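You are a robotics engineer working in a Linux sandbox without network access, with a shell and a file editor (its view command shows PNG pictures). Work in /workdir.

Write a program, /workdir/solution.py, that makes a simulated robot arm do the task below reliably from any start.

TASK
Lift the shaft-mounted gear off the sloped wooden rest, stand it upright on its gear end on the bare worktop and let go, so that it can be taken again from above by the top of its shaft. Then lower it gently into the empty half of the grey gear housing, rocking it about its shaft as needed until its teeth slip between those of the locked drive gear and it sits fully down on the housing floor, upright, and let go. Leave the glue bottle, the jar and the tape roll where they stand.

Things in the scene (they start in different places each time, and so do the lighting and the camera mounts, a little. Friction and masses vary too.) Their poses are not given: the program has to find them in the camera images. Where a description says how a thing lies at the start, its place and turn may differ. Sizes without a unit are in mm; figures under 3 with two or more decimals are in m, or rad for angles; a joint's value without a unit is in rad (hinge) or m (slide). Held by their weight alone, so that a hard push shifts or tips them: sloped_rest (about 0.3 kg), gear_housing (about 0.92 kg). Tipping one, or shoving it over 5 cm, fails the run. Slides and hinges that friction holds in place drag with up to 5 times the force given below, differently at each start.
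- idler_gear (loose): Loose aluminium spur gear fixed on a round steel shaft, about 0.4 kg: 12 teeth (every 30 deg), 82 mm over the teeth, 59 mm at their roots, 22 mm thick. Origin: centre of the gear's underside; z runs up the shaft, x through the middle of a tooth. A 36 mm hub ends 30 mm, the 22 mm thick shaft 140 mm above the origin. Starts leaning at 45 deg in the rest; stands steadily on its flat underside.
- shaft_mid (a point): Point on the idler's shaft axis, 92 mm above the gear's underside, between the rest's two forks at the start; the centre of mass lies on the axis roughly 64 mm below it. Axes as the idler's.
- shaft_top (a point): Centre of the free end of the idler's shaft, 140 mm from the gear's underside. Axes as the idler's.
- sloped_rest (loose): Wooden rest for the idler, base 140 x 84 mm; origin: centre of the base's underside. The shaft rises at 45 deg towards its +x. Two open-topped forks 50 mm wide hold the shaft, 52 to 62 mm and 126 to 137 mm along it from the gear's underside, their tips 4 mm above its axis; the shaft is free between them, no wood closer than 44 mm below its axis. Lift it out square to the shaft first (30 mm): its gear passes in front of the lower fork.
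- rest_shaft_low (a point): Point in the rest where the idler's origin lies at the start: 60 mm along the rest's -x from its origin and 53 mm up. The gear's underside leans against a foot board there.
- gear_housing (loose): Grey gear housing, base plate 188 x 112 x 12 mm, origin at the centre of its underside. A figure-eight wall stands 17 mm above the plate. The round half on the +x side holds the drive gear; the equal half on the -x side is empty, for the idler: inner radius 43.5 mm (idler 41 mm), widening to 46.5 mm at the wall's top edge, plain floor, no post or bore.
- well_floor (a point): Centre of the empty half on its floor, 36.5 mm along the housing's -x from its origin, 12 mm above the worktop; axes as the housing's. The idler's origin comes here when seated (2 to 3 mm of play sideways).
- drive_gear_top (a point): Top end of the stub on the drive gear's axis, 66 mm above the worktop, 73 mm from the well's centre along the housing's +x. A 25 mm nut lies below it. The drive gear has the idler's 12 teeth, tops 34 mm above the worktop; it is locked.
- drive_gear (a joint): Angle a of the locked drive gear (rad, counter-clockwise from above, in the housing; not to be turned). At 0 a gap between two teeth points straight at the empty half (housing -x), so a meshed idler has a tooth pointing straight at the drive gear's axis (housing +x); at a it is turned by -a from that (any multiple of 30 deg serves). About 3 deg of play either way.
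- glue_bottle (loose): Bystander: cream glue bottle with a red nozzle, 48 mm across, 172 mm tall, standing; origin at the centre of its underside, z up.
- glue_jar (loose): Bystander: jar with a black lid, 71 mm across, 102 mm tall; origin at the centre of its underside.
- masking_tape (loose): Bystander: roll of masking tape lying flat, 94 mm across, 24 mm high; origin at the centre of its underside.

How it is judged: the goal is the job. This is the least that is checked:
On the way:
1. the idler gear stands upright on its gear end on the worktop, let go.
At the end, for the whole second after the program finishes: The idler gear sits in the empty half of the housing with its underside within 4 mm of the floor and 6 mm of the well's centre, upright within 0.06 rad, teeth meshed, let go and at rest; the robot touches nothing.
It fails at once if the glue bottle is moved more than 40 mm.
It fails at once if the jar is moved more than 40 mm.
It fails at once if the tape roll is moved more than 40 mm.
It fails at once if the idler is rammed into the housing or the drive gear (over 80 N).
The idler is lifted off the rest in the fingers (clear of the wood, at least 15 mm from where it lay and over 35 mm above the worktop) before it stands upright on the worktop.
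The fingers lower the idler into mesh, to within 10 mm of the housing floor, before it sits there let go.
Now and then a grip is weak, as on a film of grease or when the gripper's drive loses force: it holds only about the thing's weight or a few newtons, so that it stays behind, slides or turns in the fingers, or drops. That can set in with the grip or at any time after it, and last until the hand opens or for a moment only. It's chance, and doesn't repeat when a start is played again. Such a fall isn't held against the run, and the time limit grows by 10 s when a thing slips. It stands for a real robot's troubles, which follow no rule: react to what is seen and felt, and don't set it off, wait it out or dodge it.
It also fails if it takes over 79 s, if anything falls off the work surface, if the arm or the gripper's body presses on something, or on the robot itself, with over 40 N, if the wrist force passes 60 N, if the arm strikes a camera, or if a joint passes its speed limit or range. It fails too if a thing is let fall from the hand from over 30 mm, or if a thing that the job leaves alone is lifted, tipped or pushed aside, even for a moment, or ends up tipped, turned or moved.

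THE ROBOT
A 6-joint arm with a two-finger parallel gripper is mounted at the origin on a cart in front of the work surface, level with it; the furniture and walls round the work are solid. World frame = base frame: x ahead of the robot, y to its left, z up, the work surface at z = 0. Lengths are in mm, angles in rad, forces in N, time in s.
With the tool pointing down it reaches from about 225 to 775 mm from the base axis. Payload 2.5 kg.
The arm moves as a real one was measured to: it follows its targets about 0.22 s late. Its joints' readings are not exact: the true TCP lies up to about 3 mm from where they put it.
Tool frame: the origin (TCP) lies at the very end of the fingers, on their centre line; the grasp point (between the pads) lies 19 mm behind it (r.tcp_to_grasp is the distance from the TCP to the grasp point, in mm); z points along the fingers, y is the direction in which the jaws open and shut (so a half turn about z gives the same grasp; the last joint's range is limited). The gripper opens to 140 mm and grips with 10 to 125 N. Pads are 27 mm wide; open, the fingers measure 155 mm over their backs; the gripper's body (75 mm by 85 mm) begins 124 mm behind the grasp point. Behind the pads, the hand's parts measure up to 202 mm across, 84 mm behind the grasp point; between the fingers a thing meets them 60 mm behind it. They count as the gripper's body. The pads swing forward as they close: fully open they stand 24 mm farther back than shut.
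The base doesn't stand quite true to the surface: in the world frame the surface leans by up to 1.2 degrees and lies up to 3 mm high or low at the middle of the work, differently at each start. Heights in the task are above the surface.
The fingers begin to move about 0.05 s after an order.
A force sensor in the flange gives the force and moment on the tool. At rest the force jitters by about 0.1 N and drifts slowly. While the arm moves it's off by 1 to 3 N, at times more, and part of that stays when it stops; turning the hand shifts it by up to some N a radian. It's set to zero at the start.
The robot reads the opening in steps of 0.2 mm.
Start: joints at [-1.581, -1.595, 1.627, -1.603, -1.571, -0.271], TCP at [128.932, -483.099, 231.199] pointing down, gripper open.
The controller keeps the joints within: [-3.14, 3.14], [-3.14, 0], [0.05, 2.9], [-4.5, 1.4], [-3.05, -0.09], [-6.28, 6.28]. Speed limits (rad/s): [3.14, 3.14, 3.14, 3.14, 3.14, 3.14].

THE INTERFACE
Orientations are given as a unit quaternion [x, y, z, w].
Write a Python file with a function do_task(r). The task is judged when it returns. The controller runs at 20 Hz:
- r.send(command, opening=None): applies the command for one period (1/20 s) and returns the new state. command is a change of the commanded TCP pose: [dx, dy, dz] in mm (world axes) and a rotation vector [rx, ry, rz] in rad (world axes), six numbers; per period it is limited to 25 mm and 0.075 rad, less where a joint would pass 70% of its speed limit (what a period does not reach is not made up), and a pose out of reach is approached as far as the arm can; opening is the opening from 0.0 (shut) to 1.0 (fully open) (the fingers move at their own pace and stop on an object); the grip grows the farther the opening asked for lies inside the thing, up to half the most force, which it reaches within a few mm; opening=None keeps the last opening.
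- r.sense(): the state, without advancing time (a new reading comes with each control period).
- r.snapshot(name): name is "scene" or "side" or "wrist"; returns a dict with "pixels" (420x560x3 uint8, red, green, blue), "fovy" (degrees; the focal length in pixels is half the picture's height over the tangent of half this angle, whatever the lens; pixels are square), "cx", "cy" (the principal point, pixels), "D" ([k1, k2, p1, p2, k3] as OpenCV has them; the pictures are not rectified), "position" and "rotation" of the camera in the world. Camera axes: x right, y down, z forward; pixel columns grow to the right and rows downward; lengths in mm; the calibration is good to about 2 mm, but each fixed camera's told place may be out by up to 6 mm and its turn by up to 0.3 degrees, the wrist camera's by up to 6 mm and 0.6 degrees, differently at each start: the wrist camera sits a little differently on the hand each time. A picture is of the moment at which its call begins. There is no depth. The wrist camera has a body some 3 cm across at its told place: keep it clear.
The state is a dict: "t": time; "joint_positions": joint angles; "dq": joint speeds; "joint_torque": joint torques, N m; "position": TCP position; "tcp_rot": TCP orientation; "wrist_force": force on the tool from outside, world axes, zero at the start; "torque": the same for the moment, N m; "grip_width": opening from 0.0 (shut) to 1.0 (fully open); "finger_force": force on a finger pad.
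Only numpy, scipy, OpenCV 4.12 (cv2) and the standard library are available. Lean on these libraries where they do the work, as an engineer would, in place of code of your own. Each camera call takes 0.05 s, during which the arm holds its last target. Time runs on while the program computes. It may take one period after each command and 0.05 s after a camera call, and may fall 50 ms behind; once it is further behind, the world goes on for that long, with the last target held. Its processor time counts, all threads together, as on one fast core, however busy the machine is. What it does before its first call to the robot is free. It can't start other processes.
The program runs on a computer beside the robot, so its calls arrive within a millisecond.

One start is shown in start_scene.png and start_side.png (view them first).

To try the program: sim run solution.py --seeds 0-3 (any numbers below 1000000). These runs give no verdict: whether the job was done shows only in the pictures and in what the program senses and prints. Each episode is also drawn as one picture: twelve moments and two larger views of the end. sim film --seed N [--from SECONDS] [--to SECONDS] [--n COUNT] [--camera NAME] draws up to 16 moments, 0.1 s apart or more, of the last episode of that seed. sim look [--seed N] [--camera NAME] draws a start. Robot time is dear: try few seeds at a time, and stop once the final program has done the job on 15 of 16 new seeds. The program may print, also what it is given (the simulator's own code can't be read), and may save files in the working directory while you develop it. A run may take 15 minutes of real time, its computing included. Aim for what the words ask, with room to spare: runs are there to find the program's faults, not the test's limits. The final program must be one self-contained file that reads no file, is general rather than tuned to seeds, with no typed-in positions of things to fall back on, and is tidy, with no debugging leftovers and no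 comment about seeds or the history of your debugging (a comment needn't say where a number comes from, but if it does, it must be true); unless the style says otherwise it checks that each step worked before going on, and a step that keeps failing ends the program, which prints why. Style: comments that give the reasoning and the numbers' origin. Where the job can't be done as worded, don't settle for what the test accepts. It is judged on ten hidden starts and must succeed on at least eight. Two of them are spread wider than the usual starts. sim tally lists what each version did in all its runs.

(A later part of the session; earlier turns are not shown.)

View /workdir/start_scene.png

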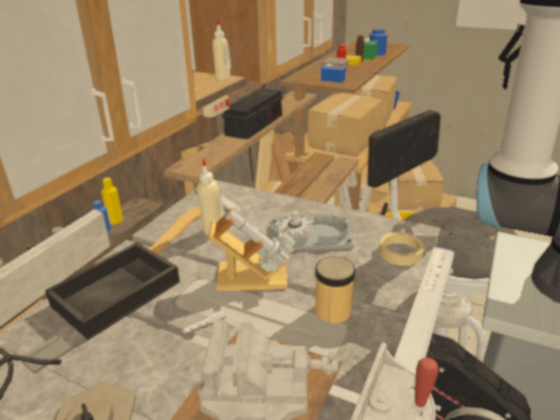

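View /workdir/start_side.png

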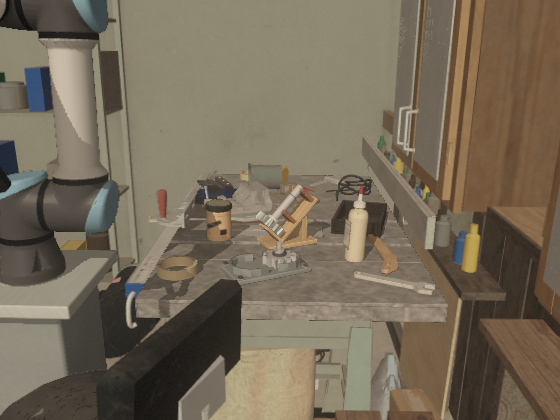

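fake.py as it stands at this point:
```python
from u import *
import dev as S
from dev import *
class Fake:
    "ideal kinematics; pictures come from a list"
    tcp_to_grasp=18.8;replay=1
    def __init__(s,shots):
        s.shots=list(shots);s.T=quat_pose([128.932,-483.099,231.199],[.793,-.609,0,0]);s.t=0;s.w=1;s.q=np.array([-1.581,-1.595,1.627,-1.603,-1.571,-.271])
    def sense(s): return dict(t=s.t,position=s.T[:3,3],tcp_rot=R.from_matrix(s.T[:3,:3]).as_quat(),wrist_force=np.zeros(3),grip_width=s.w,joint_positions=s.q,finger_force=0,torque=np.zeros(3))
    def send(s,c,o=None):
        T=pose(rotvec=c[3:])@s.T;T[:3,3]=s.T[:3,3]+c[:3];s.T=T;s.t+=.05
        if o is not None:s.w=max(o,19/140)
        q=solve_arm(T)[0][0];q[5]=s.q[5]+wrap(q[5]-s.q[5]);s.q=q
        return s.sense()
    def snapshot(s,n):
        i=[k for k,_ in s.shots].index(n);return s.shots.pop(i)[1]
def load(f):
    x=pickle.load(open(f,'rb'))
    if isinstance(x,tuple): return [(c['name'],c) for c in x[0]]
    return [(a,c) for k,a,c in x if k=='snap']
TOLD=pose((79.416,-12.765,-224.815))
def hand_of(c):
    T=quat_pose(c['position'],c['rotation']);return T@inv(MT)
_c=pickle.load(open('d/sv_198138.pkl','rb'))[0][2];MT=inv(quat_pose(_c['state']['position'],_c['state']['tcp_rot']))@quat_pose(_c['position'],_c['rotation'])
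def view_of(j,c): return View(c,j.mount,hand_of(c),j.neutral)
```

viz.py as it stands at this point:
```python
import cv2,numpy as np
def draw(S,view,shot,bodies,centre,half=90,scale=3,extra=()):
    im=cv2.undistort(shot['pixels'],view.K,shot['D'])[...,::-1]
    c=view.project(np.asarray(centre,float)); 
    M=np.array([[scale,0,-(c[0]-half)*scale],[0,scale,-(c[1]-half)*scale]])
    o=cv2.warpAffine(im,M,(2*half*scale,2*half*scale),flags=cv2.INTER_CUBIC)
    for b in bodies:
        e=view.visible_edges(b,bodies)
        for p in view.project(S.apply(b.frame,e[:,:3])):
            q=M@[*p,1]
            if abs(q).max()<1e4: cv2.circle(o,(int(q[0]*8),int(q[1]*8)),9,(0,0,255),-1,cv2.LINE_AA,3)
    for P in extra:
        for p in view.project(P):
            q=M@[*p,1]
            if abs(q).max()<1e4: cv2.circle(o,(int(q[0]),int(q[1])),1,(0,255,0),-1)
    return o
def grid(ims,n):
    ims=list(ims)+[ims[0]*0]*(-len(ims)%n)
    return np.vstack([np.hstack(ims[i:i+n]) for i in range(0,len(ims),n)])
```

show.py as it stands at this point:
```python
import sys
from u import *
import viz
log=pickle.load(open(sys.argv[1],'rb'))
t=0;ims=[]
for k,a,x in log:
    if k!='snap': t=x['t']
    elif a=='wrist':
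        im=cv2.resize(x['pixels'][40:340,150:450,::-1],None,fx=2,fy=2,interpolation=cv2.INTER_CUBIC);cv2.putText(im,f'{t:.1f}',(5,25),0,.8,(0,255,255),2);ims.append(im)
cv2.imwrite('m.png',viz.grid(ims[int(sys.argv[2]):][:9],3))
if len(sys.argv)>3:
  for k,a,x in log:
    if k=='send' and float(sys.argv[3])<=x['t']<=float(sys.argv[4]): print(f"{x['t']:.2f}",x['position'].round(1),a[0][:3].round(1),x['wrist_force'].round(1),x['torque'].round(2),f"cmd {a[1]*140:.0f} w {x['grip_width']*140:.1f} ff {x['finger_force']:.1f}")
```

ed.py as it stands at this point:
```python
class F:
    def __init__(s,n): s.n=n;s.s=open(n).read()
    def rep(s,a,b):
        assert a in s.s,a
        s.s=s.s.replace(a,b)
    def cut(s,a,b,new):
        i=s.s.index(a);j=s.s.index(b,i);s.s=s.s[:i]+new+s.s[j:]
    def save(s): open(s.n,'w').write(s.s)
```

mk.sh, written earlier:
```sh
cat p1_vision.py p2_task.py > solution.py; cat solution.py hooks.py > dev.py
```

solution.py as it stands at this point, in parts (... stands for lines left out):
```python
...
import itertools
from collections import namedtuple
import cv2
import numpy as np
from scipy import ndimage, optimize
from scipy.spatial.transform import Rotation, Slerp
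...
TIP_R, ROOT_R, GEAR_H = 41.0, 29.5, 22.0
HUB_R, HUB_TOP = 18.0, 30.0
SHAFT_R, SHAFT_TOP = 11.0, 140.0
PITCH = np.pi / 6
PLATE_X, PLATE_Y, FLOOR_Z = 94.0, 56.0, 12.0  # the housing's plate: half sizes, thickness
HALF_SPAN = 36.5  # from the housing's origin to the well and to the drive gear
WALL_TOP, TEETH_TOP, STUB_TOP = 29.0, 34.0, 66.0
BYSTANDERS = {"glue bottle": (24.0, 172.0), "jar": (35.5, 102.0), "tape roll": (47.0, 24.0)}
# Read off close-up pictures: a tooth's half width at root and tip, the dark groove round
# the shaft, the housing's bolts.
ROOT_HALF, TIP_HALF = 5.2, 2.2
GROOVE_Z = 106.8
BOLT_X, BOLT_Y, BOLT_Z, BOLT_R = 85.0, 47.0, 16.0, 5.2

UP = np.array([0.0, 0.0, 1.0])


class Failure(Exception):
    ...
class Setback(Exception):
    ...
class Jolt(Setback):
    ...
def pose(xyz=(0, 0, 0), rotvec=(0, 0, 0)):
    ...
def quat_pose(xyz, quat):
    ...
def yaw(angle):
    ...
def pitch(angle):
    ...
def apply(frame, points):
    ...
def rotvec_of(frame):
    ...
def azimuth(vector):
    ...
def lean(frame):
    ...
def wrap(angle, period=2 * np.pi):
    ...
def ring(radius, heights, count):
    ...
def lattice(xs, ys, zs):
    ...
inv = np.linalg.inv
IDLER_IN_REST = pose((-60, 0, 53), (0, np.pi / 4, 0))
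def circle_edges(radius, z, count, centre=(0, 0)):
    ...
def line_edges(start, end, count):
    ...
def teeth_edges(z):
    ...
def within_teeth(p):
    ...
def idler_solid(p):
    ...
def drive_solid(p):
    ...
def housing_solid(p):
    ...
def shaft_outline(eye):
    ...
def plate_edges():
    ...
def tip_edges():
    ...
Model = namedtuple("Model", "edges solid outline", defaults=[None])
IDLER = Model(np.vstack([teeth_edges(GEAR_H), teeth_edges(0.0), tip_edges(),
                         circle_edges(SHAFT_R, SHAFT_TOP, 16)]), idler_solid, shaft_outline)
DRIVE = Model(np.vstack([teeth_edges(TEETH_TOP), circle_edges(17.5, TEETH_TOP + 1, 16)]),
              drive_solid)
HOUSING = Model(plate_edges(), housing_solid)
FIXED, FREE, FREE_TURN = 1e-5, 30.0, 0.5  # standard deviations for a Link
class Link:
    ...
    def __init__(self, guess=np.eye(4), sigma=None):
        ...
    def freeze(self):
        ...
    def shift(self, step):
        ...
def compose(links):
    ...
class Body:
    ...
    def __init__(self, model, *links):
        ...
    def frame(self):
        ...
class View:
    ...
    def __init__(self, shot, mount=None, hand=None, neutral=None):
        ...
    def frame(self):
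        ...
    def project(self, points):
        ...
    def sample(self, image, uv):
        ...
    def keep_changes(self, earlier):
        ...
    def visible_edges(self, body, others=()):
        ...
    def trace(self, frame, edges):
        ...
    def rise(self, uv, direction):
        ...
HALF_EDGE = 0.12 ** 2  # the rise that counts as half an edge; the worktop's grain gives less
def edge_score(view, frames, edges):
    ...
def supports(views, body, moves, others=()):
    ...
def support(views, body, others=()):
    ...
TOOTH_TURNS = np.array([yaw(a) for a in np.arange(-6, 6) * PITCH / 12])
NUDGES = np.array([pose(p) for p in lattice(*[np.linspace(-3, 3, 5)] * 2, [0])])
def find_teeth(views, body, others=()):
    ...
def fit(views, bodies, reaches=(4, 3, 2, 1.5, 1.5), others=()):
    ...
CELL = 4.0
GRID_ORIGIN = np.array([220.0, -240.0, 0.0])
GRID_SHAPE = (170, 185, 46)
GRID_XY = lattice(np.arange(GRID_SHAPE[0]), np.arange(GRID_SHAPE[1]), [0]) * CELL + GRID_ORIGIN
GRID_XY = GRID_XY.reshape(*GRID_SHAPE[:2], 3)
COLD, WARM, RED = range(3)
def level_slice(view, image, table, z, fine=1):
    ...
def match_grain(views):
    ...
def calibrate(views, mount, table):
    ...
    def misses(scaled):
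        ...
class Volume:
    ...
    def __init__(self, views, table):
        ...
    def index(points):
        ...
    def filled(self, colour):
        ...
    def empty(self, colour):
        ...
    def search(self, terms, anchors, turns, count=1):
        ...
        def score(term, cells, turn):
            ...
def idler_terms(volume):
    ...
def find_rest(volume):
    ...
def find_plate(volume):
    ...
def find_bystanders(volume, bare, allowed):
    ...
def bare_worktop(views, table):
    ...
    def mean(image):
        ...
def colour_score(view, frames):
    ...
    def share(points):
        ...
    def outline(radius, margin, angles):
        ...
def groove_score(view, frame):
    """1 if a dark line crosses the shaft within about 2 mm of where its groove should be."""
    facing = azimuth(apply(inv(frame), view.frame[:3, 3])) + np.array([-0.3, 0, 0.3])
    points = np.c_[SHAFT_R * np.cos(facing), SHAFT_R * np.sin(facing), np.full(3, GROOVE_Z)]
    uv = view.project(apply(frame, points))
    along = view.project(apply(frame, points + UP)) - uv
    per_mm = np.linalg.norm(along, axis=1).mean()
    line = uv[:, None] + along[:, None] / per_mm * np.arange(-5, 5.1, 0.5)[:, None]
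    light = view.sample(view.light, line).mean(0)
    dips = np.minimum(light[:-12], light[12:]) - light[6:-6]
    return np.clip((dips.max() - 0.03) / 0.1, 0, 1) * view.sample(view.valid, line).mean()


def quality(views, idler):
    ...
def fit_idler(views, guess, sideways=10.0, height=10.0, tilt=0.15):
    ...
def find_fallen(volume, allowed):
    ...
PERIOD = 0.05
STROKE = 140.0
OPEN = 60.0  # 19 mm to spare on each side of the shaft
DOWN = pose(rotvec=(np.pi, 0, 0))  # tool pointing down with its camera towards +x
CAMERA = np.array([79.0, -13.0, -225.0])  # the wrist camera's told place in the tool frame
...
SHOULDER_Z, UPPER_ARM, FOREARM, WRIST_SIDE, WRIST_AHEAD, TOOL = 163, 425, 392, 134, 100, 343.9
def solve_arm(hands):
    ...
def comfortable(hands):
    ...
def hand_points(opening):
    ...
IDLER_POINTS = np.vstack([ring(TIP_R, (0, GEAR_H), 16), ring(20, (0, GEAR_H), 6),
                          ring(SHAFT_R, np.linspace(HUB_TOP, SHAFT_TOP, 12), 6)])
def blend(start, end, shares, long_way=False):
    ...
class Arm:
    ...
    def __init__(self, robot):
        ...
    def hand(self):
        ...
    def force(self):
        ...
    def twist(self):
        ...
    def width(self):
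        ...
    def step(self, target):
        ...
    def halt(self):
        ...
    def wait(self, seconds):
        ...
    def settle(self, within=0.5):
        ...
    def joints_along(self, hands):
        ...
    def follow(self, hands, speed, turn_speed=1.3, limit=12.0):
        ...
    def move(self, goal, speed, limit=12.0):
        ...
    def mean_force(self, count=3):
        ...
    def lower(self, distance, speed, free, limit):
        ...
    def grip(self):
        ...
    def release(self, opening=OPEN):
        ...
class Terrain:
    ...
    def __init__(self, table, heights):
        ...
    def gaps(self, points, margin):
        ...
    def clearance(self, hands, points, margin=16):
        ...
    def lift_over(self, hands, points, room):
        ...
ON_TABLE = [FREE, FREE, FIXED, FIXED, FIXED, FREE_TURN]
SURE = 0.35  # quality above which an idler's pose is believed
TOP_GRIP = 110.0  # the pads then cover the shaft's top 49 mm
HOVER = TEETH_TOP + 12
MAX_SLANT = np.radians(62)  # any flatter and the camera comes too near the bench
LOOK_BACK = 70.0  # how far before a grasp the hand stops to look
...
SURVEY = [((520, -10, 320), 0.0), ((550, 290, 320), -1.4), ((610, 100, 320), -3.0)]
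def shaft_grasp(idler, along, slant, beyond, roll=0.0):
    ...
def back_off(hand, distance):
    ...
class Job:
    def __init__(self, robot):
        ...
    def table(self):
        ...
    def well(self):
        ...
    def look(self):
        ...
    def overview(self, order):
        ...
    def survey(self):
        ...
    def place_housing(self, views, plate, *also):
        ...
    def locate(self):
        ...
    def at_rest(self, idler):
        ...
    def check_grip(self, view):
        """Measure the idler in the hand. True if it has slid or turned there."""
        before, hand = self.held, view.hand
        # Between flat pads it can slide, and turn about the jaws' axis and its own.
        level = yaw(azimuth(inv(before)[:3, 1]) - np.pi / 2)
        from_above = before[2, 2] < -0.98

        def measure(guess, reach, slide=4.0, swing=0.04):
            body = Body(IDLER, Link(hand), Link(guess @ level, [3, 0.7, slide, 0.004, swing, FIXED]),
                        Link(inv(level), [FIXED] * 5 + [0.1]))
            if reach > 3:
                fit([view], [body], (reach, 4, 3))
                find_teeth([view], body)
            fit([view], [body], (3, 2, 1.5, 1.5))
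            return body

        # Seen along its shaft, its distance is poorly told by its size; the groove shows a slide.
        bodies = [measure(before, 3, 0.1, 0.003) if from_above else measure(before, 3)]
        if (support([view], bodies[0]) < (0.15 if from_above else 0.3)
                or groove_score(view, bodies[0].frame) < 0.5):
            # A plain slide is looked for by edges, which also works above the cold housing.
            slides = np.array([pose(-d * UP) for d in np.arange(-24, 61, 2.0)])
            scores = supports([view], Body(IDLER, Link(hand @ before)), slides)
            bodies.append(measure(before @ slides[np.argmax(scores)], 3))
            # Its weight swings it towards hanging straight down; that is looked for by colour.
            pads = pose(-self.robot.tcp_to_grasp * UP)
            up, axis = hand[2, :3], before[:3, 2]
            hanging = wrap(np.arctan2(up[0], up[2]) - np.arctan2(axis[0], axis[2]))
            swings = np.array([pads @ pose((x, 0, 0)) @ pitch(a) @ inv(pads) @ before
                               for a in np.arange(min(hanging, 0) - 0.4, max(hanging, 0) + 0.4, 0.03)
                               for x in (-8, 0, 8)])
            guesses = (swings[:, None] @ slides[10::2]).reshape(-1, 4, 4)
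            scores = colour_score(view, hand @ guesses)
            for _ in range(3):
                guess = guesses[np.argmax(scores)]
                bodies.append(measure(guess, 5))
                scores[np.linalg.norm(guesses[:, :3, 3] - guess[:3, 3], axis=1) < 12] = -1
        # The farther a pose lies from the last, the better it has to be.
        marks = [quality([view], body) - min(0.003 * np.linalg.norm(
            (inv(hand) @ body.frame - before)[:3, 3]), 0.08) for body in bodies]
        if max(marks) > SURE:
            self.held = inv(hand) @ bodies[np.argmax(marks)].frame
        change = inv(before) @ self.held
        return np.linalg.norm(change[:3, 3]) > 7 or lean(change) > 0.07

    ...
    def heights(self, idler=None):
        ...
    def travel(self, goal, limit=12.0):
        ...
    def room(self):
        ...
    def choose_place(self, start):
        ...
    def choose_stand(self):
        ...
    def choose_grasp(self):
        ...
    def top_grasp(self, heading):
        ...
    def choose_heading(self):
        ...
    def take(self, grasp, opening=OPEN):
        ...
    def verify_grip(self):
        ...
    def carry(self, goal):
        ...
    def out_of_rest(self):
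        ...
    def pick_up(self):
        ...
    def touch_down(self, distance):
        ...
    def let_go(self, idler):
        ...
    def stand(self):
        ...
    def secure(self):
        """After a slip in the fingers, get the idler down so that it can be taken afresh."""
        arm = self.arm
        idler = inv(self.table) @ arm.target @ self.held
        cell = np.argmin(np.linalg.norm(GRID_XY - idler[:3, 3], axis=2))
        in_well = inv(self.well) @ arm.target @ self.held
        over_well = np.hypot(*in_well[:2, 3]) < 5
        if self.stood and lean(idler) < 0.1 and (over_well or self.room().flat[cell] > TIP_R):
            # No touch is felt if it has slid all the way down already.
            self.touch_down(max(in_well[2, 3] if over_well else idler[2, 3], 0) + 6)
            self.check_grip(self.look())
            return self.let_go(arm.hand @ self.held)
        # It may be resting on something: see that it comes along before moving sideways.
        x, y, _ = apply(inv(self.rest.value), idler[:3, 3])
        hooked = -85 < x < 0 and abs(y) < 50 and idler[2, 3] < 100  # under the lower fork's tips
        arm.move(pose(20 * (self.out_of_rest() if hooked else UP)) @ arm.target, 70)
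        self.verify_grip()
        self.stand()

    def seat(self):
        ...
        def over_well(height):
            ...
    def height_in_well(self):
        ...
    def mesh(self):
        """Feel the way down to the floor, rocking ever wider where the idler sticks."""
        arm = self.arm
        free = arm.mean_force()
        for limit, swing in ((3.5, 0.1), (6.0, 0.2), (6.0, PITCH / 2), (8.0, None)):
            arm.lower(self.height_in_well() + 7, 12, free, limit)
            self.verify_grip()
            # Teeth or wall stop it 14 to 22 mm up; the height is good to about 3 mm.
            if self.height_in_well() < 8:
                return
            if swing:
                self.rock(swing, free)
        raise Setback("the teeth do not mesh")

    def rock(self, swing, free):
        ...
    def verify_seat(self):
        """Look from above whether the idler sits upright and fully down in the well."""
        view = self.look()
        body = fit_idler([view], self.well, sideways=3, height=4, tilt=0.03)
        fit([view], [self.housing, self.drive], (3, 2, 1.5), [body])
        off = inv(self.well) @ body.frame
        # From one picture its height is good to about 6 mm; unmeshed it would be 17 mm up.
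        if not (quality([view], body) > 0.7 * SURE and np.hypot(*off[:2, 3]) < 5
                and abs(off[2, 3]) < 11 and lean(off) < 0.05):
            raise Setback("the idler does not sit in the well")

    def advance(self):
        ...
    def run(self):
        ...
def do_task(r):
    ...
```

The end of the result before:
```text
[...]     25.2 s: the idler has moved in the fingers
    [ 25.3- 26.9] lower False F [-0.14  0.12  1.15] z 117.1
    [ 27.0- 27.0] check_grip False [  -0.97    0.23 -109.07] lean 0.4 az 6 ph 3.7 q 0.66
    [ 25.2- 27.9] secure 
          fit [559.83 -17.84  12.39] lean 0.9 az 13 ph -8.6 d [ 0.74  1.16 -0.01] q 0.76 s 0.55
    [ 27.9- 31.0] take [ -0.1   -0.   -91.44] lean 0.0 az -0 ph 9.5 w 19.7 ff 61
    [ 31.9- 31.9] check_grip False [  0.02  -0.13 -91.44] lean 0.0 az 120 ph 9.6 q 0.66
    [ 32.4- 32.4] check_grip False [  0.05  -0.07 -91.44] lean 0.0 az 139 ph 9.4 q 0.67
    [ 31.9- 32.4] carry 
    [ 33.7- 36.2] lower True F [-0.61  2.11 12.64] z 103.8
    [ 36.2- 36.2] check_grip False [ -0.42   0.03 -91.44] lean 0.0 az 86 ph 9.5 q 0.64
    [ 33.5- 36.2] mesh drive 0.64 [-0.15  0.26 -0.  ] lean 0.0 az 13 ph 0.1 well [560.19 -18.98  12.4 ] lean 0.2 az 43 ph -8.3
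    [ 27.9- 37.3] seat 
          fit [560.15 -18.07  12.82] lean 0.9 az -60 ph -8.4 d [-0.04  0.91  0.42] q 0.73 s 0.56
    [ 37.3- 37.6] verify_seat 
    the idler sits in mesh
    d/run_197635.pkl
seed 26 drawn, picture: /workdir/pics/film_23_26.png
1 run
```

```bash
cd /workdir; cat > t17.py <<'E'
from fake import *
import viz
S.VERB=0
sh=load('d/run_209508.pkl');j=Job(Fake(sh));j.survey()
W=[c for n,c in sh if n=='wrist'];ims=[]
for i in (7,8):
    v=view_of(j,W[i])
    for ph in (-6.3,-10.1):
        h=DOWN@pose((.3,0,-91.48))@yaw(np.radians(ph));b=Body(IDLER,Link(v.hand@h));print(i,ph,support([v],b))
        ims.append(viz.draw(S,v,W[i],[b],apply(b.frame,20*UP),half=55,scale=6))
cv2.imwrite('m2.png',viz.grid(ims,2))
E
python3 t17.py; python3 show.py d/run_209508.pkl 4 21.1 22.7
```

View /workdir/m2.png

```text
7 -6.3 0.42660204
7 -10.1 0.1548087
8 -6.3 0.15649539
8 -10.1 0.48912343
21.11 [380.5 167.9 140.3] [0. 0. 0.] [ 0.1  0.2 -3.7] [-0.04 -0.08  0.  ] cmd 0 w 19.7 ff 60.9
21.16 [380.5 167.9 140.7] [0. 0. 0.] [ 0.1 -0.1 -4.1] [-0.03 -0.08  0.01] cmd 0 w 19.7 ff 60.9
21.26 [380.5 168.  141.3] [ 1.4 -1.1 -0. ] [-0.6 -0.8 -4.9] [-0.22 -0.01 -0.03] cmd 0 w 19.7 ff 62.2
21.31 [380.6 167.8 141.4] [ 2.7 -2.2 -0. ] [-0.2  0.1 -4.2] [ 0.01 -0.04 -0.  ] cmd 0 w 19.7 ff 61.8
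21.36 [381.1 167.4 141.4] [ 4.1 -3.3 -0.1] [-0.2  0.3 -4.4] [ 0.05  0.03 -0.  ] cmd 0 w 19.7 ff 61.8
21.41 [382.2 166.5 141.5] [ 5.5 -4.4 -0.1] [-0.5  1.  -4.9] [ 0.07  0.06 -0.  ] cmd 0 w 19.7 ff 61.8
21.46 [384.3 164.9 141.5] [ 6.9 -5.5 -0.1] [-0.6  1.1 -5. ] [ 0.09  0.08 -0.  ] cmd 0 w 19.7 ff 61.8
21.51 [387.4 162.4 141.5] [ 6.9 -5.5 -0.1] [-0.7  1.3 -4.5] [ 0.1   0.09 -0.02] cmd 0 w 19.7 ff 61.8
21.56 [391.6 159.1 141.5] [ 6.9 -5.5 -0.1] [-0.7  0.9 -4. ] [0.07 0.05 0.  ] cmd 0 w 19.7 ff 61.8
21.61 [396.7 155.1 141.4] [ 6.9 -5.5 -0.1] [-0.7  1.4 -4.8] [ 0.03  0.01 -0.  ] cmd 0 w 19.7 ff 61.8
21.66 [402.4 150.6 141.3] [ 6.9 -5.5 -0.1] [-0.8  1.4 -4.1] [ 0.04 -0.01  0.01] cmd 0 w 19.7 ff 61.8
21.71 [408.5 145.8 141.2] [ 6.9 -5.5 -0.1] [ 0.1  0.9 -3.4] [ 0.01 -0.02  0.  ] cmd 0 w 19.7 ff 61.8
21.76 [414.8 140.7 141.1] [ 6.9 -5.5 -0.1] [-0.2 -1.3 -3.8] [-0.02 -0.05 -0.01] cmd 0 w 19.7 ff 61.8
21.81 [421.4 135.5 141. ] [ 6.9 -5.5 -0.1] [-1.2  0.  -3.6] [-0.   -0.06 -0.01] cmd 0 w 19.7 ff 61.8
21.86 [428.  130.1 140.9] [ 6.9 -5.5 -0.1] [-1.1 -0.1 -4. ] [-0.02 -0.05  0.01] cmd 0 w 19.7 ff 61.8
21.91 [434.8 124.7 140.8] [ 6.9 -5.5 -0.1] [-0.8  0.6 -4.3] [-0.03 -0.05 -0.01] cmd 0 w 19.7 ff 61.8
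21.96 [441.5 119.3 140.7] [ 6.9 -5.5  0. ] [-0.   0.8 -4.1] [-0.03 -0.06 -0.01] cmd 0 w 19.7 ff 61.8
22.01 [448.3 113.8 140.6] [ 6.9 -5.5 -0.2] [-0.6  0.5 -3.5] [-0.03 -0.06  0.  ] cmd 0 w 19.7 ff 61.8
22.06 [455.2 108.3 140.5] [ 6.9 -5.5 -0.2] [-0.5  0.6 -4.9] [-0.02 -0.06 -0.  ] cmd 0 w 19.7 ff 61.8
22.11 [462.  102.8 140.4] [ 5.5 -4.4 -0.1] [-0.6  1.4 -4.9] [-0.02 -0.06 -0.02] cmd 0 w 19.7 ff 61.8
22.16 [468.7  97.3 140.3] [ 4.1 -3.3 -0.1] [ 0.   0.2 -4.2] [-0.06 -0.1  -0.01] cmd 0 w 19.7 ff 61.8
22.21 [475.1  92.1 140.2] [ 2.7 -2.2 -0.1] [ 0.5 -0.9 -4. ] [-0.1  -0.13  0.01] cmd 0 w 19.7 ff 61.8
22.26 [480.7  87.5 140.1] [ 1.4 -1.1 -0. ] [ 0.1 -0.5 -3.9] [-0.12 -0.18 -0.01] cmd 0 w 19.7 ff 61.8
22.31 [485.5  83.5 139.9] [0. 0. 0.] [ 1.2 -0.3 -3.9] [-0.13 -0.19 -0.  ] cmd 0 w 19.7 ff 61.8
22.36 [489.2  80.4 139.8] [0. 0. 0.] [ 0.1 -0.8 -4.6] [-0.14 -0.21  0.  ] cmd 0 w 19.7 ff 61.8
22.41 [491.8  78.2 139.7] [0. 0. 0.] [ 0.2 -0.5 -4.1] [-0.12 -0.17 -0.  ] cmd 0 w 19.7 ff 61.8
22.46 [493.6  76.7 139.6] [0. 0. 0.] [ 0.4  0.2 -4.4] [-0.07 -0.12  0.  ] cmd 0 w 19.7 ff 61.8
22.51 [494.8  75.7 139.6] [0. 0. 0.] [ 0.5  0.4 -4.1] [-0.07 -0.09  0.01] cmd 0 w 19.7 ff 61.8
22.56 [495.6  75.1 139.5] [0. 0. 0.] [-0.1 -0.1 -3.4] [-0.06 -0.06 -0.02] cmd 0 w 19.7 ff 61.8
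22.61 [496.1  74.7 139.5] [0. 0. 0.] [-0.4  0.3 -3.4] [-0.03 -0.07  0.  ] cmd 0 w 19.7 ff 61.8
22.66 [496.4  74.4 139.5] [0. 0. 0.] [-0.3 -0.1 -3.5] [-0.04 -0.06 -0.01] cmd 0 w 19.7 ff 61.8
```

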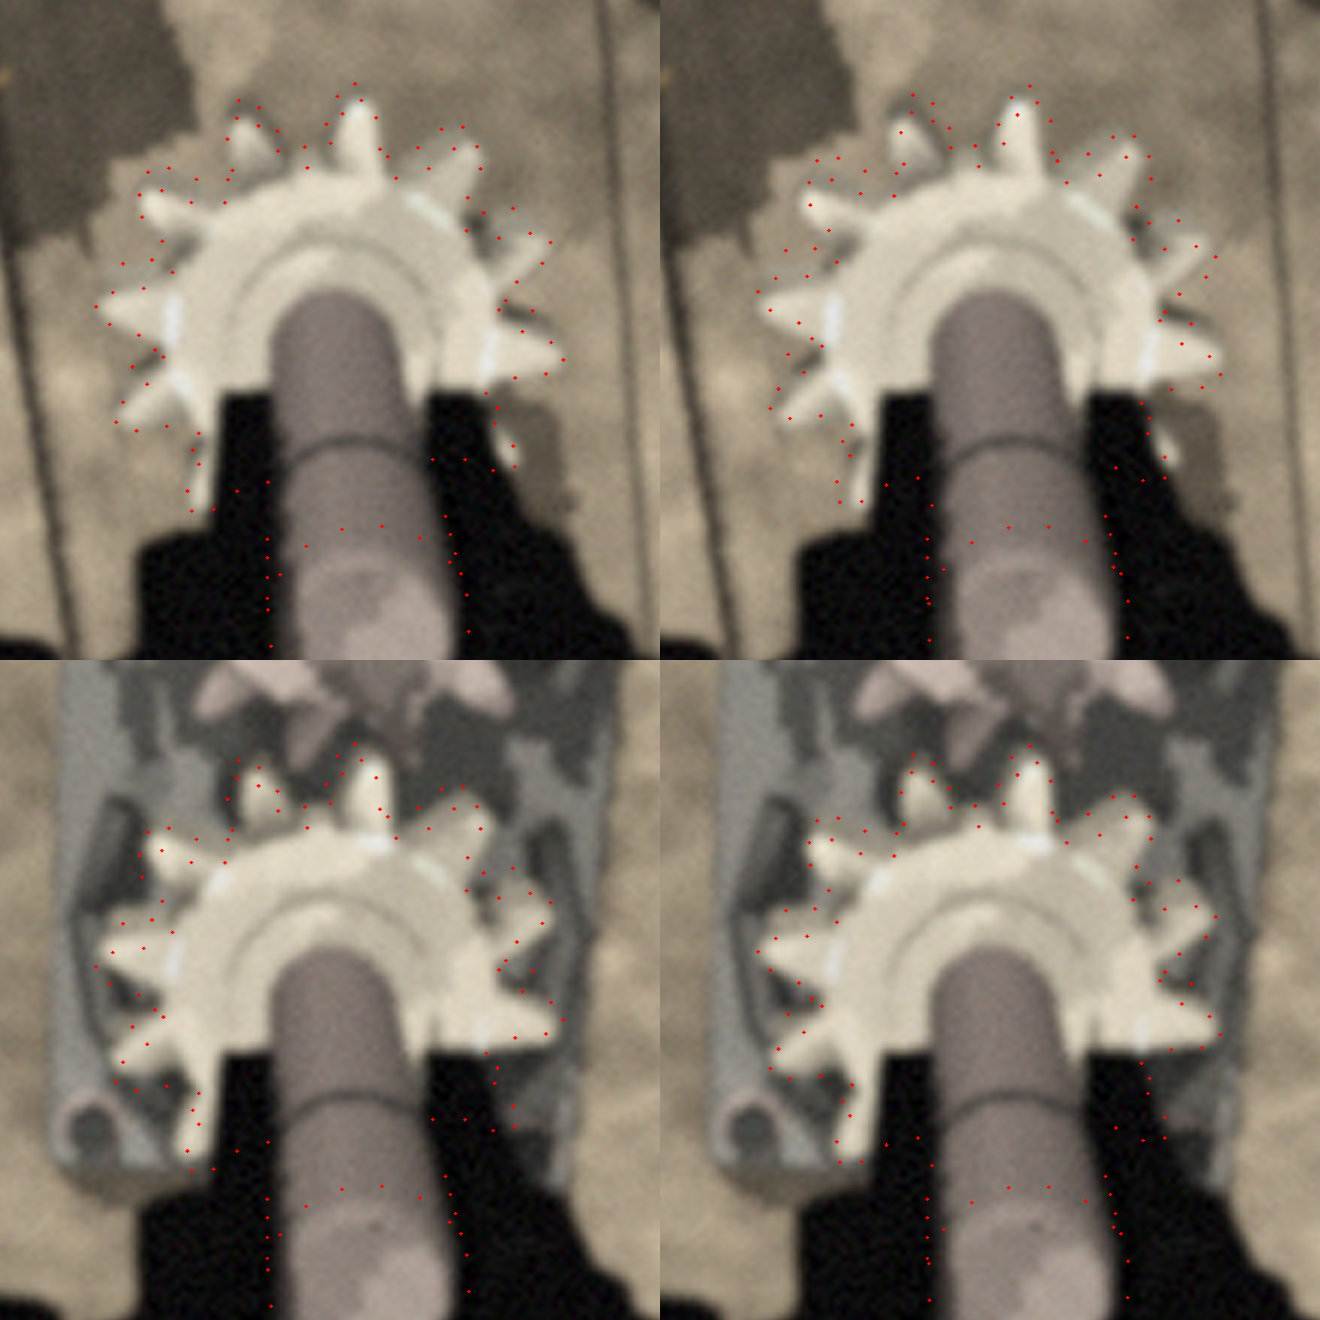

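```bash
cd /workdir; cat > t18.py <<'E'
from fake import *
S.VERB=0
for f in sorted(glob.glob('d/run_*')):
    log=pickle.load(open(f,'rb'));sh=load(f);j=Job(Fake(sh));j.survey();o=[]
    for k,a,x in log:
        if k!='snap': st=x
        elif a=='wrist' and st['finger_force']>30 and st['t']>18 and hand_of(x)[2,2]<-.998 and len(o)<3:
            v=view_of(j,x);fr=v.hand@DOWN@pose((0,0,-91.4));zs=np.arange(-12,13)
            g=np.array([groove_score(v,fr@pose((0,0,z))) for z in zs]);o.append((int(zs[g>.5].min()),int(zs[g>.5].max()),round(float(g[12]),1)) if (g>.5).any() else None)
    print(f,j.mount.offset[2].round(1),o)
E
python3 t18.py
```

```text
d/run_194170.pkl -3.2 [(-3, 10, 1.0), (-3, 10, 1.0), (-3, 10, 1.0)]
d/run_197635.pkl -2.8 [(-4, 9, 1.0), (-4, 9, 1.0), (-3, 9, 1.0)]
d/run_200899.pkl 3.9 [(-3, 9, 1.0), (-3, 9, 1.0), (-3, 10, 1.0)]
d/run_200950.pkl -1.1 [(-6, 8, 1.0), (-6, 8, 1.0)]
d/run_209060.pkl 0.3 []
d/run_209508.pkl -0.1 [(-3, 11, 1.0), (-5, 9, 1.0), (-5, 9, 1.0)]
d/run_216344.pkl 0.6 [(-4, 6, 0.6), (-6, 6, 0.6), (-4, 7, 0.7)]
d/run_598032.pkl 1.3 [(-4, 9, 1.0), (-3, 10, 1.0)]
d/run_598035.pkl 0.2 [(-2, 11, 1.0), (-2, 11, 1.0)]
d/run_598037.pkl -3.8 [(-4, 8, 1.0), (-4, 9, 1.0)]
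d/run_598039.pkl -0.8 [(0, 12, 0.9), (0, 12, 0.8)]
d/run_598041.pkl -3.5 [(-3, 11, 1.0), (-3, 11, 1.0)]
```

```bash
cd /workdir; python3 - <<'E'
from ed import F
f=F('p1_vision.py')
f.rep("GROOVE_Z = 106.8","GROOVE_R, GROOVE_Z = 9.7, 105.6")
f.save()
f=F('p2_task.py')
f.rep("np.c_[SHAFT_R * np.cos(facing), SHAFT_R * np.sin(facing)","np.c_[GROOVE_R * np.cos(facing), GROOVE_R * np.sin(facing)")
f.rep("within about 2 mm of where","within 2 pixels of where")
f.rep("view.sample(view.valid, line).mean()","view.sample(view.valid, line[:, [0, -1]]).mean()")
f.rep("""                fit([view], [body], (reach, 4, 3))
                find_teeth([view], body)
""","""                fit([view], [body], (reach, 4, 3))
            find_teeth([view], body)
""")
f.rep("""        marks = [quality([view], body) - min(0.003 * np.linalg.norm(
            (inv(hand) @ body.frame - before)[:3, 3]), 0.08) for body in bodies]
""","""        moves = np.linalg.norm([(inv(hand) @ body.frame - before)[:3, 3] for body in bodies], axis=1)
        marks = [quality([view], body) for body in bodies] - np.minimum(0.008 * moves, 0.08)
""")
f.rep("""14 to 22 mm up; the height is good to about 3 mm.
            if self.height_in_well() < 8:""","""15 to 22 mm up; an unseen slide may add 7 mm to the height.
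            if self.height_in_well() < 10:""")
f.cut("        over_well = np.hypot","        # It may be resting",'''        over_well = self.stood and np.hypot(*in_well[:2, 3]) < 5 and lean(idler) < 0.1
        gap = max((in_well if over_well else idler)[2, 3], 0)
        lowered = pose(-gap * UP) @ arm.target
        free = Terrain(self.table, self.heights()).clearance(lowered[None], hand_points(OPEN))[0] > 5
        if over_well or (free and lean(idler) < 0.25 and self.room().flat[cell] > TIP_R):
            if gap > 30:
                arm.move(pose(25 * UP) @ lowered, 60, limit=5)
            self.touch_down(min(gap, 30) + 6)  # nothing is felt if it has slid down already
            self.check_grip(self.look())
            return self.let_go(arm.hand @ self.held)
''')
f.rep("sideways=3, height=4, tilt=0.03","sideways=3, height=4, tilt=0.015")
f.rep("lean(off) < 0.05","lean(off) < 0.06")
f.save()
E
sh mk.sh; python3 t18.py; cat solution.py | sed -n '1,2000p' > /dev/null; awk 'length>100' solution.py | wc -l; sed -n '1,330p' solution.py
```

```bash
cd /workdir; sed -n '330,860p' solution.py
```

```bash
cd /workdir; sed -n '860,1460p' solution.py
```

```text
d/run_194170.pkl -3.2 [(-6, 8, 1.0), (-6, 7, 1.0), (-6, 8, 1.0)]
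d/run_197635.pkl -2.8 [(-6, 7, 1.0), (-7, 6, 1.0), (-6, 6, 1.0)]
d/run_200899.pkl 3.9 [(-6, 7, 1.0), (-6, 7, 1.0), (-6, 7, 1.0)]
d/run_200950.pkl -1.1 [(-10, 5, 1.0), (-9, 5, 1.0)]
d/run_209060.pkl 0.3 []
d/run_209508.pkl -0.1 [(-6, 8, 1.0), (-8, 6, 1.0), (-8, 6, 1.0)]
d/run_216344.pkl 0.6 [(-7, 4, 0.6), (-9, 4, 0.7), (-8, 5, 0.8)]
d/run_598032.pkl 1.3 [(-7, 7, 1.0), (-6, 7, 1.0)]
d/run_598035.pkl 0.2 [(-5, 8, 1.0), (-4, 9, 1.0)]
d/run_598037.pkl -3.8 [(-8, 5, 1.0), (-7, 6, 1.0)]
d/run_598039.pkl -0.8 [(-3, 10, 1.0), (-3, 11, 1.0)]
d/run_598041.pkl -3.5 [(-6, 8, 1.0), (-6, 8, 1.0)]
15
"""Stand the idler gear on the worktop, take it again from above and lower it into mesh.

Lengths are in mm, angles in rad, forces in N; poses are 4x4 matrices in the world frame.
Things are found by colour in a voxel grid built from several pictures, then measured by
fitting edge models to the wrist pictures. The same fit calibrates the wrist camera's
mount and the worktop's lean. Every contact is made under a force guard, and after a slip
the idler is looked for anew and the job goes on from however it lies.
"""
import itertools
from collections import namedtuple

import cv2
import numpy as np
from scipy import ndimage, optimize
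from scipy.spatial.transform import Rotation, Slerp

cv2.setNumThreads(1)  # processor time counts for all threads together

# ------------------------------------------------------------------ sizes from the task
TIP_R, ROOT_R, GEAR_H = 41.0, 29.5, 22.0
HUB_R, HUB_TOP = 18.0, 30.0
SHAFT_R, SHAFT_TOP = 11.0, 140.0
PITCH = np.pi / 6
PLATE_X, PLATE_Y, FLOOR_Z = 94.0, 56.0, 12.0  # the housing's plate: half sizes, thickness
HALF_SPAN = 36.5  # from the housing's origin to the well and to the drive gear
WALL_TOP, TEETH_TOP, STUB_TOP = 29.0, 34.0, 66.0
BYSTANDERS = {"glue bottle": (24.0, 172.0), "jar": (35.5, 102.0), "tape roll": (47.0, 24.0)}
# Read off close-up pictures: a tooth's half width at root and tip, the dark groove round
# the shaft, the housing's bolts.
ROOT_HALF, TIP_HALF = 5.2, 2.2
GROOVE_R, GROOVE_Z = 9.7, 105.6
BOLT_X, BOLT_Y, BOLT_Z, BOLT_R = 85.0, 47.0, 16.0, 5.2

UP = np.array([0.0, 0.0, 1.0])


class Failure(Exception):
    """The job cannot go on."""


class Setback(Exception):
    """A step went wrong in a way that another try may mend."""


class Jolt(Setback):
    """A move was stopped because the force on the hand changed."""


# ------------------------------------------------------------------ poses
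def pose(xyz=(0, 0, 0), rotvec=(0, 0, 0)):
    out = np.eye(4)
    out[:3, :3] = cv2.Rodrigues(np.array(rotvec, float))[0]
    out[:3, 3] = xyz
    return out


def quat_pose(xyz, quat):
    return pose(xyz, Rotation.from_quat(quat).as_rotvec())


def yaw(angle):
    return pose(rotvec=(0, 0, angle))


def pitch(angle):
    return pose(rotvec=(0, angle, 0))


def apply(frame, points):
    """Points carried by a frame, or by each of a stack of frames."""
    shift = frame[:3, 3] if frame.ndim == 2 else frame[:, None, :3, 3]
    return points @ frame[..., :3, :3].swapaxes(-1, -2) + shift


def rotvec_of(frame):
    return Rotation.from_matrix(frame[:3, :3]).as_rotvec()


def azimuth(vector):
    return np.arctan2(vector[1], vector[0])


def lean(frame):
    """Angle between a frame's z axis and the vertical."""
    return np.arccos(np.clip(frame[2, 2], -1, 1))


def wrap(angle, period=2 * np.pi):
    return (angle + period / 2) % period - period / 2


def ring(radius, heights, count):
    """Points on circles about the z axis."""
    a = np.arange(count) * 2 * np.pi / count
    return np.vstack([np.c_[radius * np.cos(a), radius * np.sin(a), np.full(count, z)]
                      for z in np.atleast_1d(heights)])


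def lattice(xs, ys, zs):
    return np.stack(np.meshgrid(xs, ys, zs, indexing="ij"), -1).reshape(-1, 3).astype(float)


inv = np.linalg.inv
IDLER_IN_REST = pose((-60, 0, 53), (0, np.pi / 4, 0))


# ------------------------------------------------------------------ edge models
def circle_edges(radius, z, count, centre=(0, 0)):
    """Rows of (point, tangent) along a level circle."""
    points = ring(radius, z, count)
    return np.c_[points + [*centre, 0], np.cross(UP, points) / radius]


def line_edges(start, end, count):
    start, end = np.array(start, float), np.array(end, float)
    share = (np.arange(count)[:, None] + 0.5) / count
    tangent = (end - start) / np.linalg.norm(end - start)
    return np.c_[start + share * (end - start), np.tile(tangent, (count, 1))]


def teeth_edges(z):
    """The outline of twelve teeth, one of them centred on +x."""
    tooth = np.vstack([line_edges((ROOT_R + 1, s * (ROOT_HALF - 0.3), z),
                                  (TIP_R, s * TIP_HALF, z), 2) for s in (-1, 1)]
                      + [line_edges((TIP_R, -1, z), (TIP_R, 1, z), 1),
                         circle_edges(ROOT_R, z, 24)[1:2]])
    turns = [yaw(k * PITCH)[:3, :3].T for k in range(12)]
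    return np.vstack([np.c_[tooth[:, :3] @ turn, tooth[:, 3:] @ turn] for turn in turns])


# The solids serve to tell which edges are hidden. They are a little undersized,
# so that an edge is not hidden by the surface it lies on.
def within_teeth(p):
    radius = np.hypot(p[..., 0], p[..., 1])
    across = radius * np.abs(wrap(np.arctan2(p[..., 1], p[..., 0]), PITCH))
    half = ROOT_HALF + (TIP_HALF - ROOT_HALF) * (radius - ROOT_R) / (TIP_R - ROOT_R)
    return (radius < ROOT_R - 0.2) | ((radius < TIP_R - 0.2) & (across < half - 0.2))


def idler_solid(p):
    radius, z = np.hypot(p[..., 0], p[..., 1]), p[..., 2]
    return (z > 0.2) & ((z < GEAR_H - 0.2) & within_teeth(p)
                        | (z < HUB_TOP - 0.2) & (radius < HUB_R - 0.2)
                        | (z < SHAFT_TOP - 0.2) & (radius < SHAFT_R - 0.5))


def drive_solid(p):
    return (p[..., 2] < STUB_TOP - 10) & (np.hypot(p[..., 0], p[..., 1]) < 12.5)


def housing_solid(p):
    """The wall round the well and, as a plain disc, the drive gear with its wall."""
    radius = np.hypot(np.abs(p[..., 0]) - HALF_SPAN, p[..., 1])
    wall = (radius > 45) & (radius < 53) & (np.abs(p[..., 0]) > 15)
    disc = (p[..., 0] > 0) & (radius < 35)
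    return (p[..., 2] < WALL_TOP) & wall | (p[..., 2] < TEETH_TOP - 1) & disc


def shaft_outline(eye):
    """The shaft's two contour lines as seen from a point in the idler's frame."""
    half = np.arccos(min(SHAFT_R / max(np.hypot(eye[0], eye[1]), 1e-6), 1.0))
    feet = [SHAFT_R * np.array([np.cos(a), np.sin(a)]) for a in azimuth(eye) + [-half, half]]
    return np.vstack([line_edges((*f, HUB_TOP + 2), (*f, SHAFT_TOP - 3), 18) for f in feet])


def plate_edges():
    signs = np.array([(1, 1), (-1, 1), (-1, -1), (1, -1)])
    corners = np.c_[signs * (PLATE_X, PLATE_Y), np.full(4, FLOOR_Z)]
    return np.vstack([line_edges(corners[k], corners[k - 1], 18 if k % 2 else 12)
                      for k in range(4)]
                     + [circle_edges(BOLT_R, BOLT_Z, 8, s * (BOLT_X, BOLT_Y)) for s in signs])


def tip_edges():
    """The teeth's tips from top to bottom, which outline the gear when it is seen aslant."""
    return np.vstack([line_edges(p, p + GEAR_H * UP, 2) for p in ring(TIP_R, 0, 12)])


Model = namedtuple("Model", "edges solid outline", defaults=[None])
IDLER = Model(np.vstack([teeth_edges(GEAR_H), teeth_edges(0.0), tip_edges(),
                         circle_edges(SHAFT_R, SHAFT_TOP, 16)]), idler_solid, shaft_outline)
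DRIVE = Model(np.vstack([teeth_edges(TEETH_TOP), circle_edges(17.5, TEETH_TOP + 1, 16)]),
              drive_solid)
HOUSING = Model(plate_edges(), housing_solid)


# ------------------------------------------------------------------ pictures and edge fit
FIXED, FREE, FREE_TURN = 1e-5, 30.0, 0.5  # standard deviations for a Link


class Link:
    """An uncertain transform: a first guess and how far it may be off (x, y, z, rx, ry, rz)."""

    def __init__(self, guess=np.eye(4), sigma=None):
        self.guess = guess
        self.sigma = None if sigma is None else np.array(sigma, float)
        self.offset = np.zeros(6)
        self.value = guess

    def freeze(self):
        self.sigma = None

    def shift(self, step):
        self.offset = self.offset + step
        self.value = self.guess @ pose(self.offset[:3], self.offset[3:])


def compose(links):
    out = np.eye(4)
    for link in links:
        out = out @ link.value
    return out


class Body:
    """An edge model placed in the world by a chain of links."""

    def __init__(self, model, *links):
        self.model, self.links = model, list(links)

    @property
    def frame(self):
        return compose(self.links)


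class View:
    """One rectified picture, split into channels that tell the parts from their shadows.

    'warmth' is log(red / blue) less the worktop's. Shadows leave it unchanged; it is
    negative on the metal parts and positive on the wood and the bystanders.
    """

    def __init__(self, shot, mount=None, hand=None, neutral=None):
        pixels = shot["pixels"]
        height, width = pixels.shape[:2]
        focal = height / 2 / np.tan(np.radians(shot["fovy"]) / 2)
        self.K = np.array([[focal, 0, shot["cx"]], [0, focal, shot["cy"]], [0, 0, 1]])
        self.hand = hand
        self.links = [Link(quat_pose(shot["position"], shot["rotation"])), mount or Link()]
        rgb = cv2.undistort(pixels, self.K, np.asarray(shot["D"])).astype(np.float32)
        rgb = cv2.GaussianBlur(rgb, (0, 0), 0.7)
        # The fingers are black, and black pixels have no usable colour.
        self.valid = cv2.erode((rgb.max(2) > 22).astype(np.uint8), np.ones((5, 5), np.uint8),
                               borderValue=0)
        red, green, blue = cv2.split(np.log(rgb + 3))
        self.light = (red + green + blue) / 3
        self.warmth = cv2.GaussianBlur(red - blue, (0, 0), 0.8)
        self.tint = cv2.GaussianBlur(green - (red + blue) / 2, (0, 0), 0.8)
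        # Logarithmic at large, to see into shadows, but linear across an edge, because the
        # logarithm would move each edge towards its dark side.
        linear = np.exp(self.light)
        ambient = cv2.GaussianBlur(linear, (0, 0), 3)
        # Weighted so that a shadow's edge and a colour edge come out about equally strong.
        self.channels = cv2.merge([np.log(ambient) + linear / ambient, 4 * self.warmth, 4 * self.tint])
        if neutral is None:  # in a wide view the worktop fills most of the grid's middle
            uv = self.project(GRID_XY[30:-30, 40:-40])
            seen = self.sample(self.valid, uv) > 0
            neutral = [np.median(self.sample(x, uv)[seen]) for x in (self.warmth, self.tint)]
        self.neutral = neutral
        self.warmth -= neutral[0]
        self.tint -= neutral[1]
        # The worktop varies by about 0.01; the idler lies 0.05 to 0.15 below it.
        glare = rgb[..., 0] > 240  # where red is clipped the worktop looks colder than it is
        self.plain = self.valid * (self.warmth < 0.06) * (self.warmth > -0.06 - 0.1 * glare)
        self.cold = np.clip((-cv2.GaussianBlur(self.warmth, (0, 0), 0.7) - 0.015) / 0.035, 0, 1)

    @property
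    def frame(self):
        return compose(self.links)

    def project(self, points):
        seen = apply(inv(self.frame), points) @ self.K.T
        return seen[..., :2] / np.maximum(seen[..., 2:], 1.0)

    def sample(self, image, uv):
        return cv2.remap(image, uv.astype(np.float32), None, cv2.INTER_LINEAR)

    def keep_changes(self, earlier):
        """Count as cold only what differs from an earlier picture taken from the same place."""
        plane = [v.K @ inv(v.frame)[:3, [0, 1, 3]] for v in (self, earlier)]
        change = self.channels - cv2.warpPerspective(earlier.channels, plane[0] @ inv(plane[1]),
                                                     self.light.shape[::-1])
        change = np.linalg.norm(cv2.GaussianBlur(change, (0, 0), 1), axis=2)
        self.cold *= np.clip((change - 0.08) / 0.1, 0, 1)

    def visible_edges(self, body, others=()):
        """The body's edges, in its own frame, that neither it nor the others hide."""
        frame, eye = body.frame, self.frame[:3, 3]
        edges = body.model.edges
        if body.model.outline:
            edges = np.vstack([edges, body.model.outline(apply(inv(frame), eye))])
        points = apply(frame, edges[:, :3])
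        rays = eye - points
        rays /= np.linalg.norm(rays, axis=1, keepdims=True)
        march = points[:, None] + rays[:, None] * np.geomspace(2, 140, 22)[:, None]
        hidden = np.abs((edges[:, 3:] @ frame[:3, :3].T * rays).sum(1)) > 0.93  # seen end on
        for thing in {body, *others}:
            hidden |= thing.model.solid(apply(inv(thing.frame), march)).any(1)
        return edges if hidden.all() else edges[~hidden]

    def trace(self, frame, edges):
        """The edges' world points, their pixels, and their normals in the picture."""
        points = apply(frame, edges[:, :3])
        uv = self.project(points)
        along = self.project(apply(frame, edges[:, :3] + edges[:, 3:])) - uv
        normal = along[..., ::-1] * (1, -1) / (np.linalg.norm(along, axis=-1, keepdims=True) + 1e-9)
        return points, uv, normal

    def rise(self, uv, direction):
        """Squared change of the channels over 1.5 px in a direction."""
        half = 0.75 * direction
        change = self.sample(self.channels, uv + half) - self.sample(self.channels, uv - half)
        return (change ** 2).sum(2) * self.sample(self.valid, uv)


HALF_EDGE = 0.12 ** 2  # the rise that counts as half an edge; the worktop's grain gives less


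def edge_score(view, frames, edges):
    """For each pose, the share of the edges borne out; clutter and hidden edges give about 0."""
    _, uv, normal = view.trace(frames, edges)
    across, along = view.rise(uv, normal), view.rise(uv, normal[..., ::-1] * (1, -1))
    return ((across - along) / (across + along + HALF_EDGE)).mean(1)


def supports(views, body, moves, others=()):
    """Edge scores over the views, for the body shifted by each of the moves."""
    frames = body.frame @ np.array(moves)
    return np.mean([edge_score(v, frames, v.visible_edges(body, others)) for v in views], 0)
```

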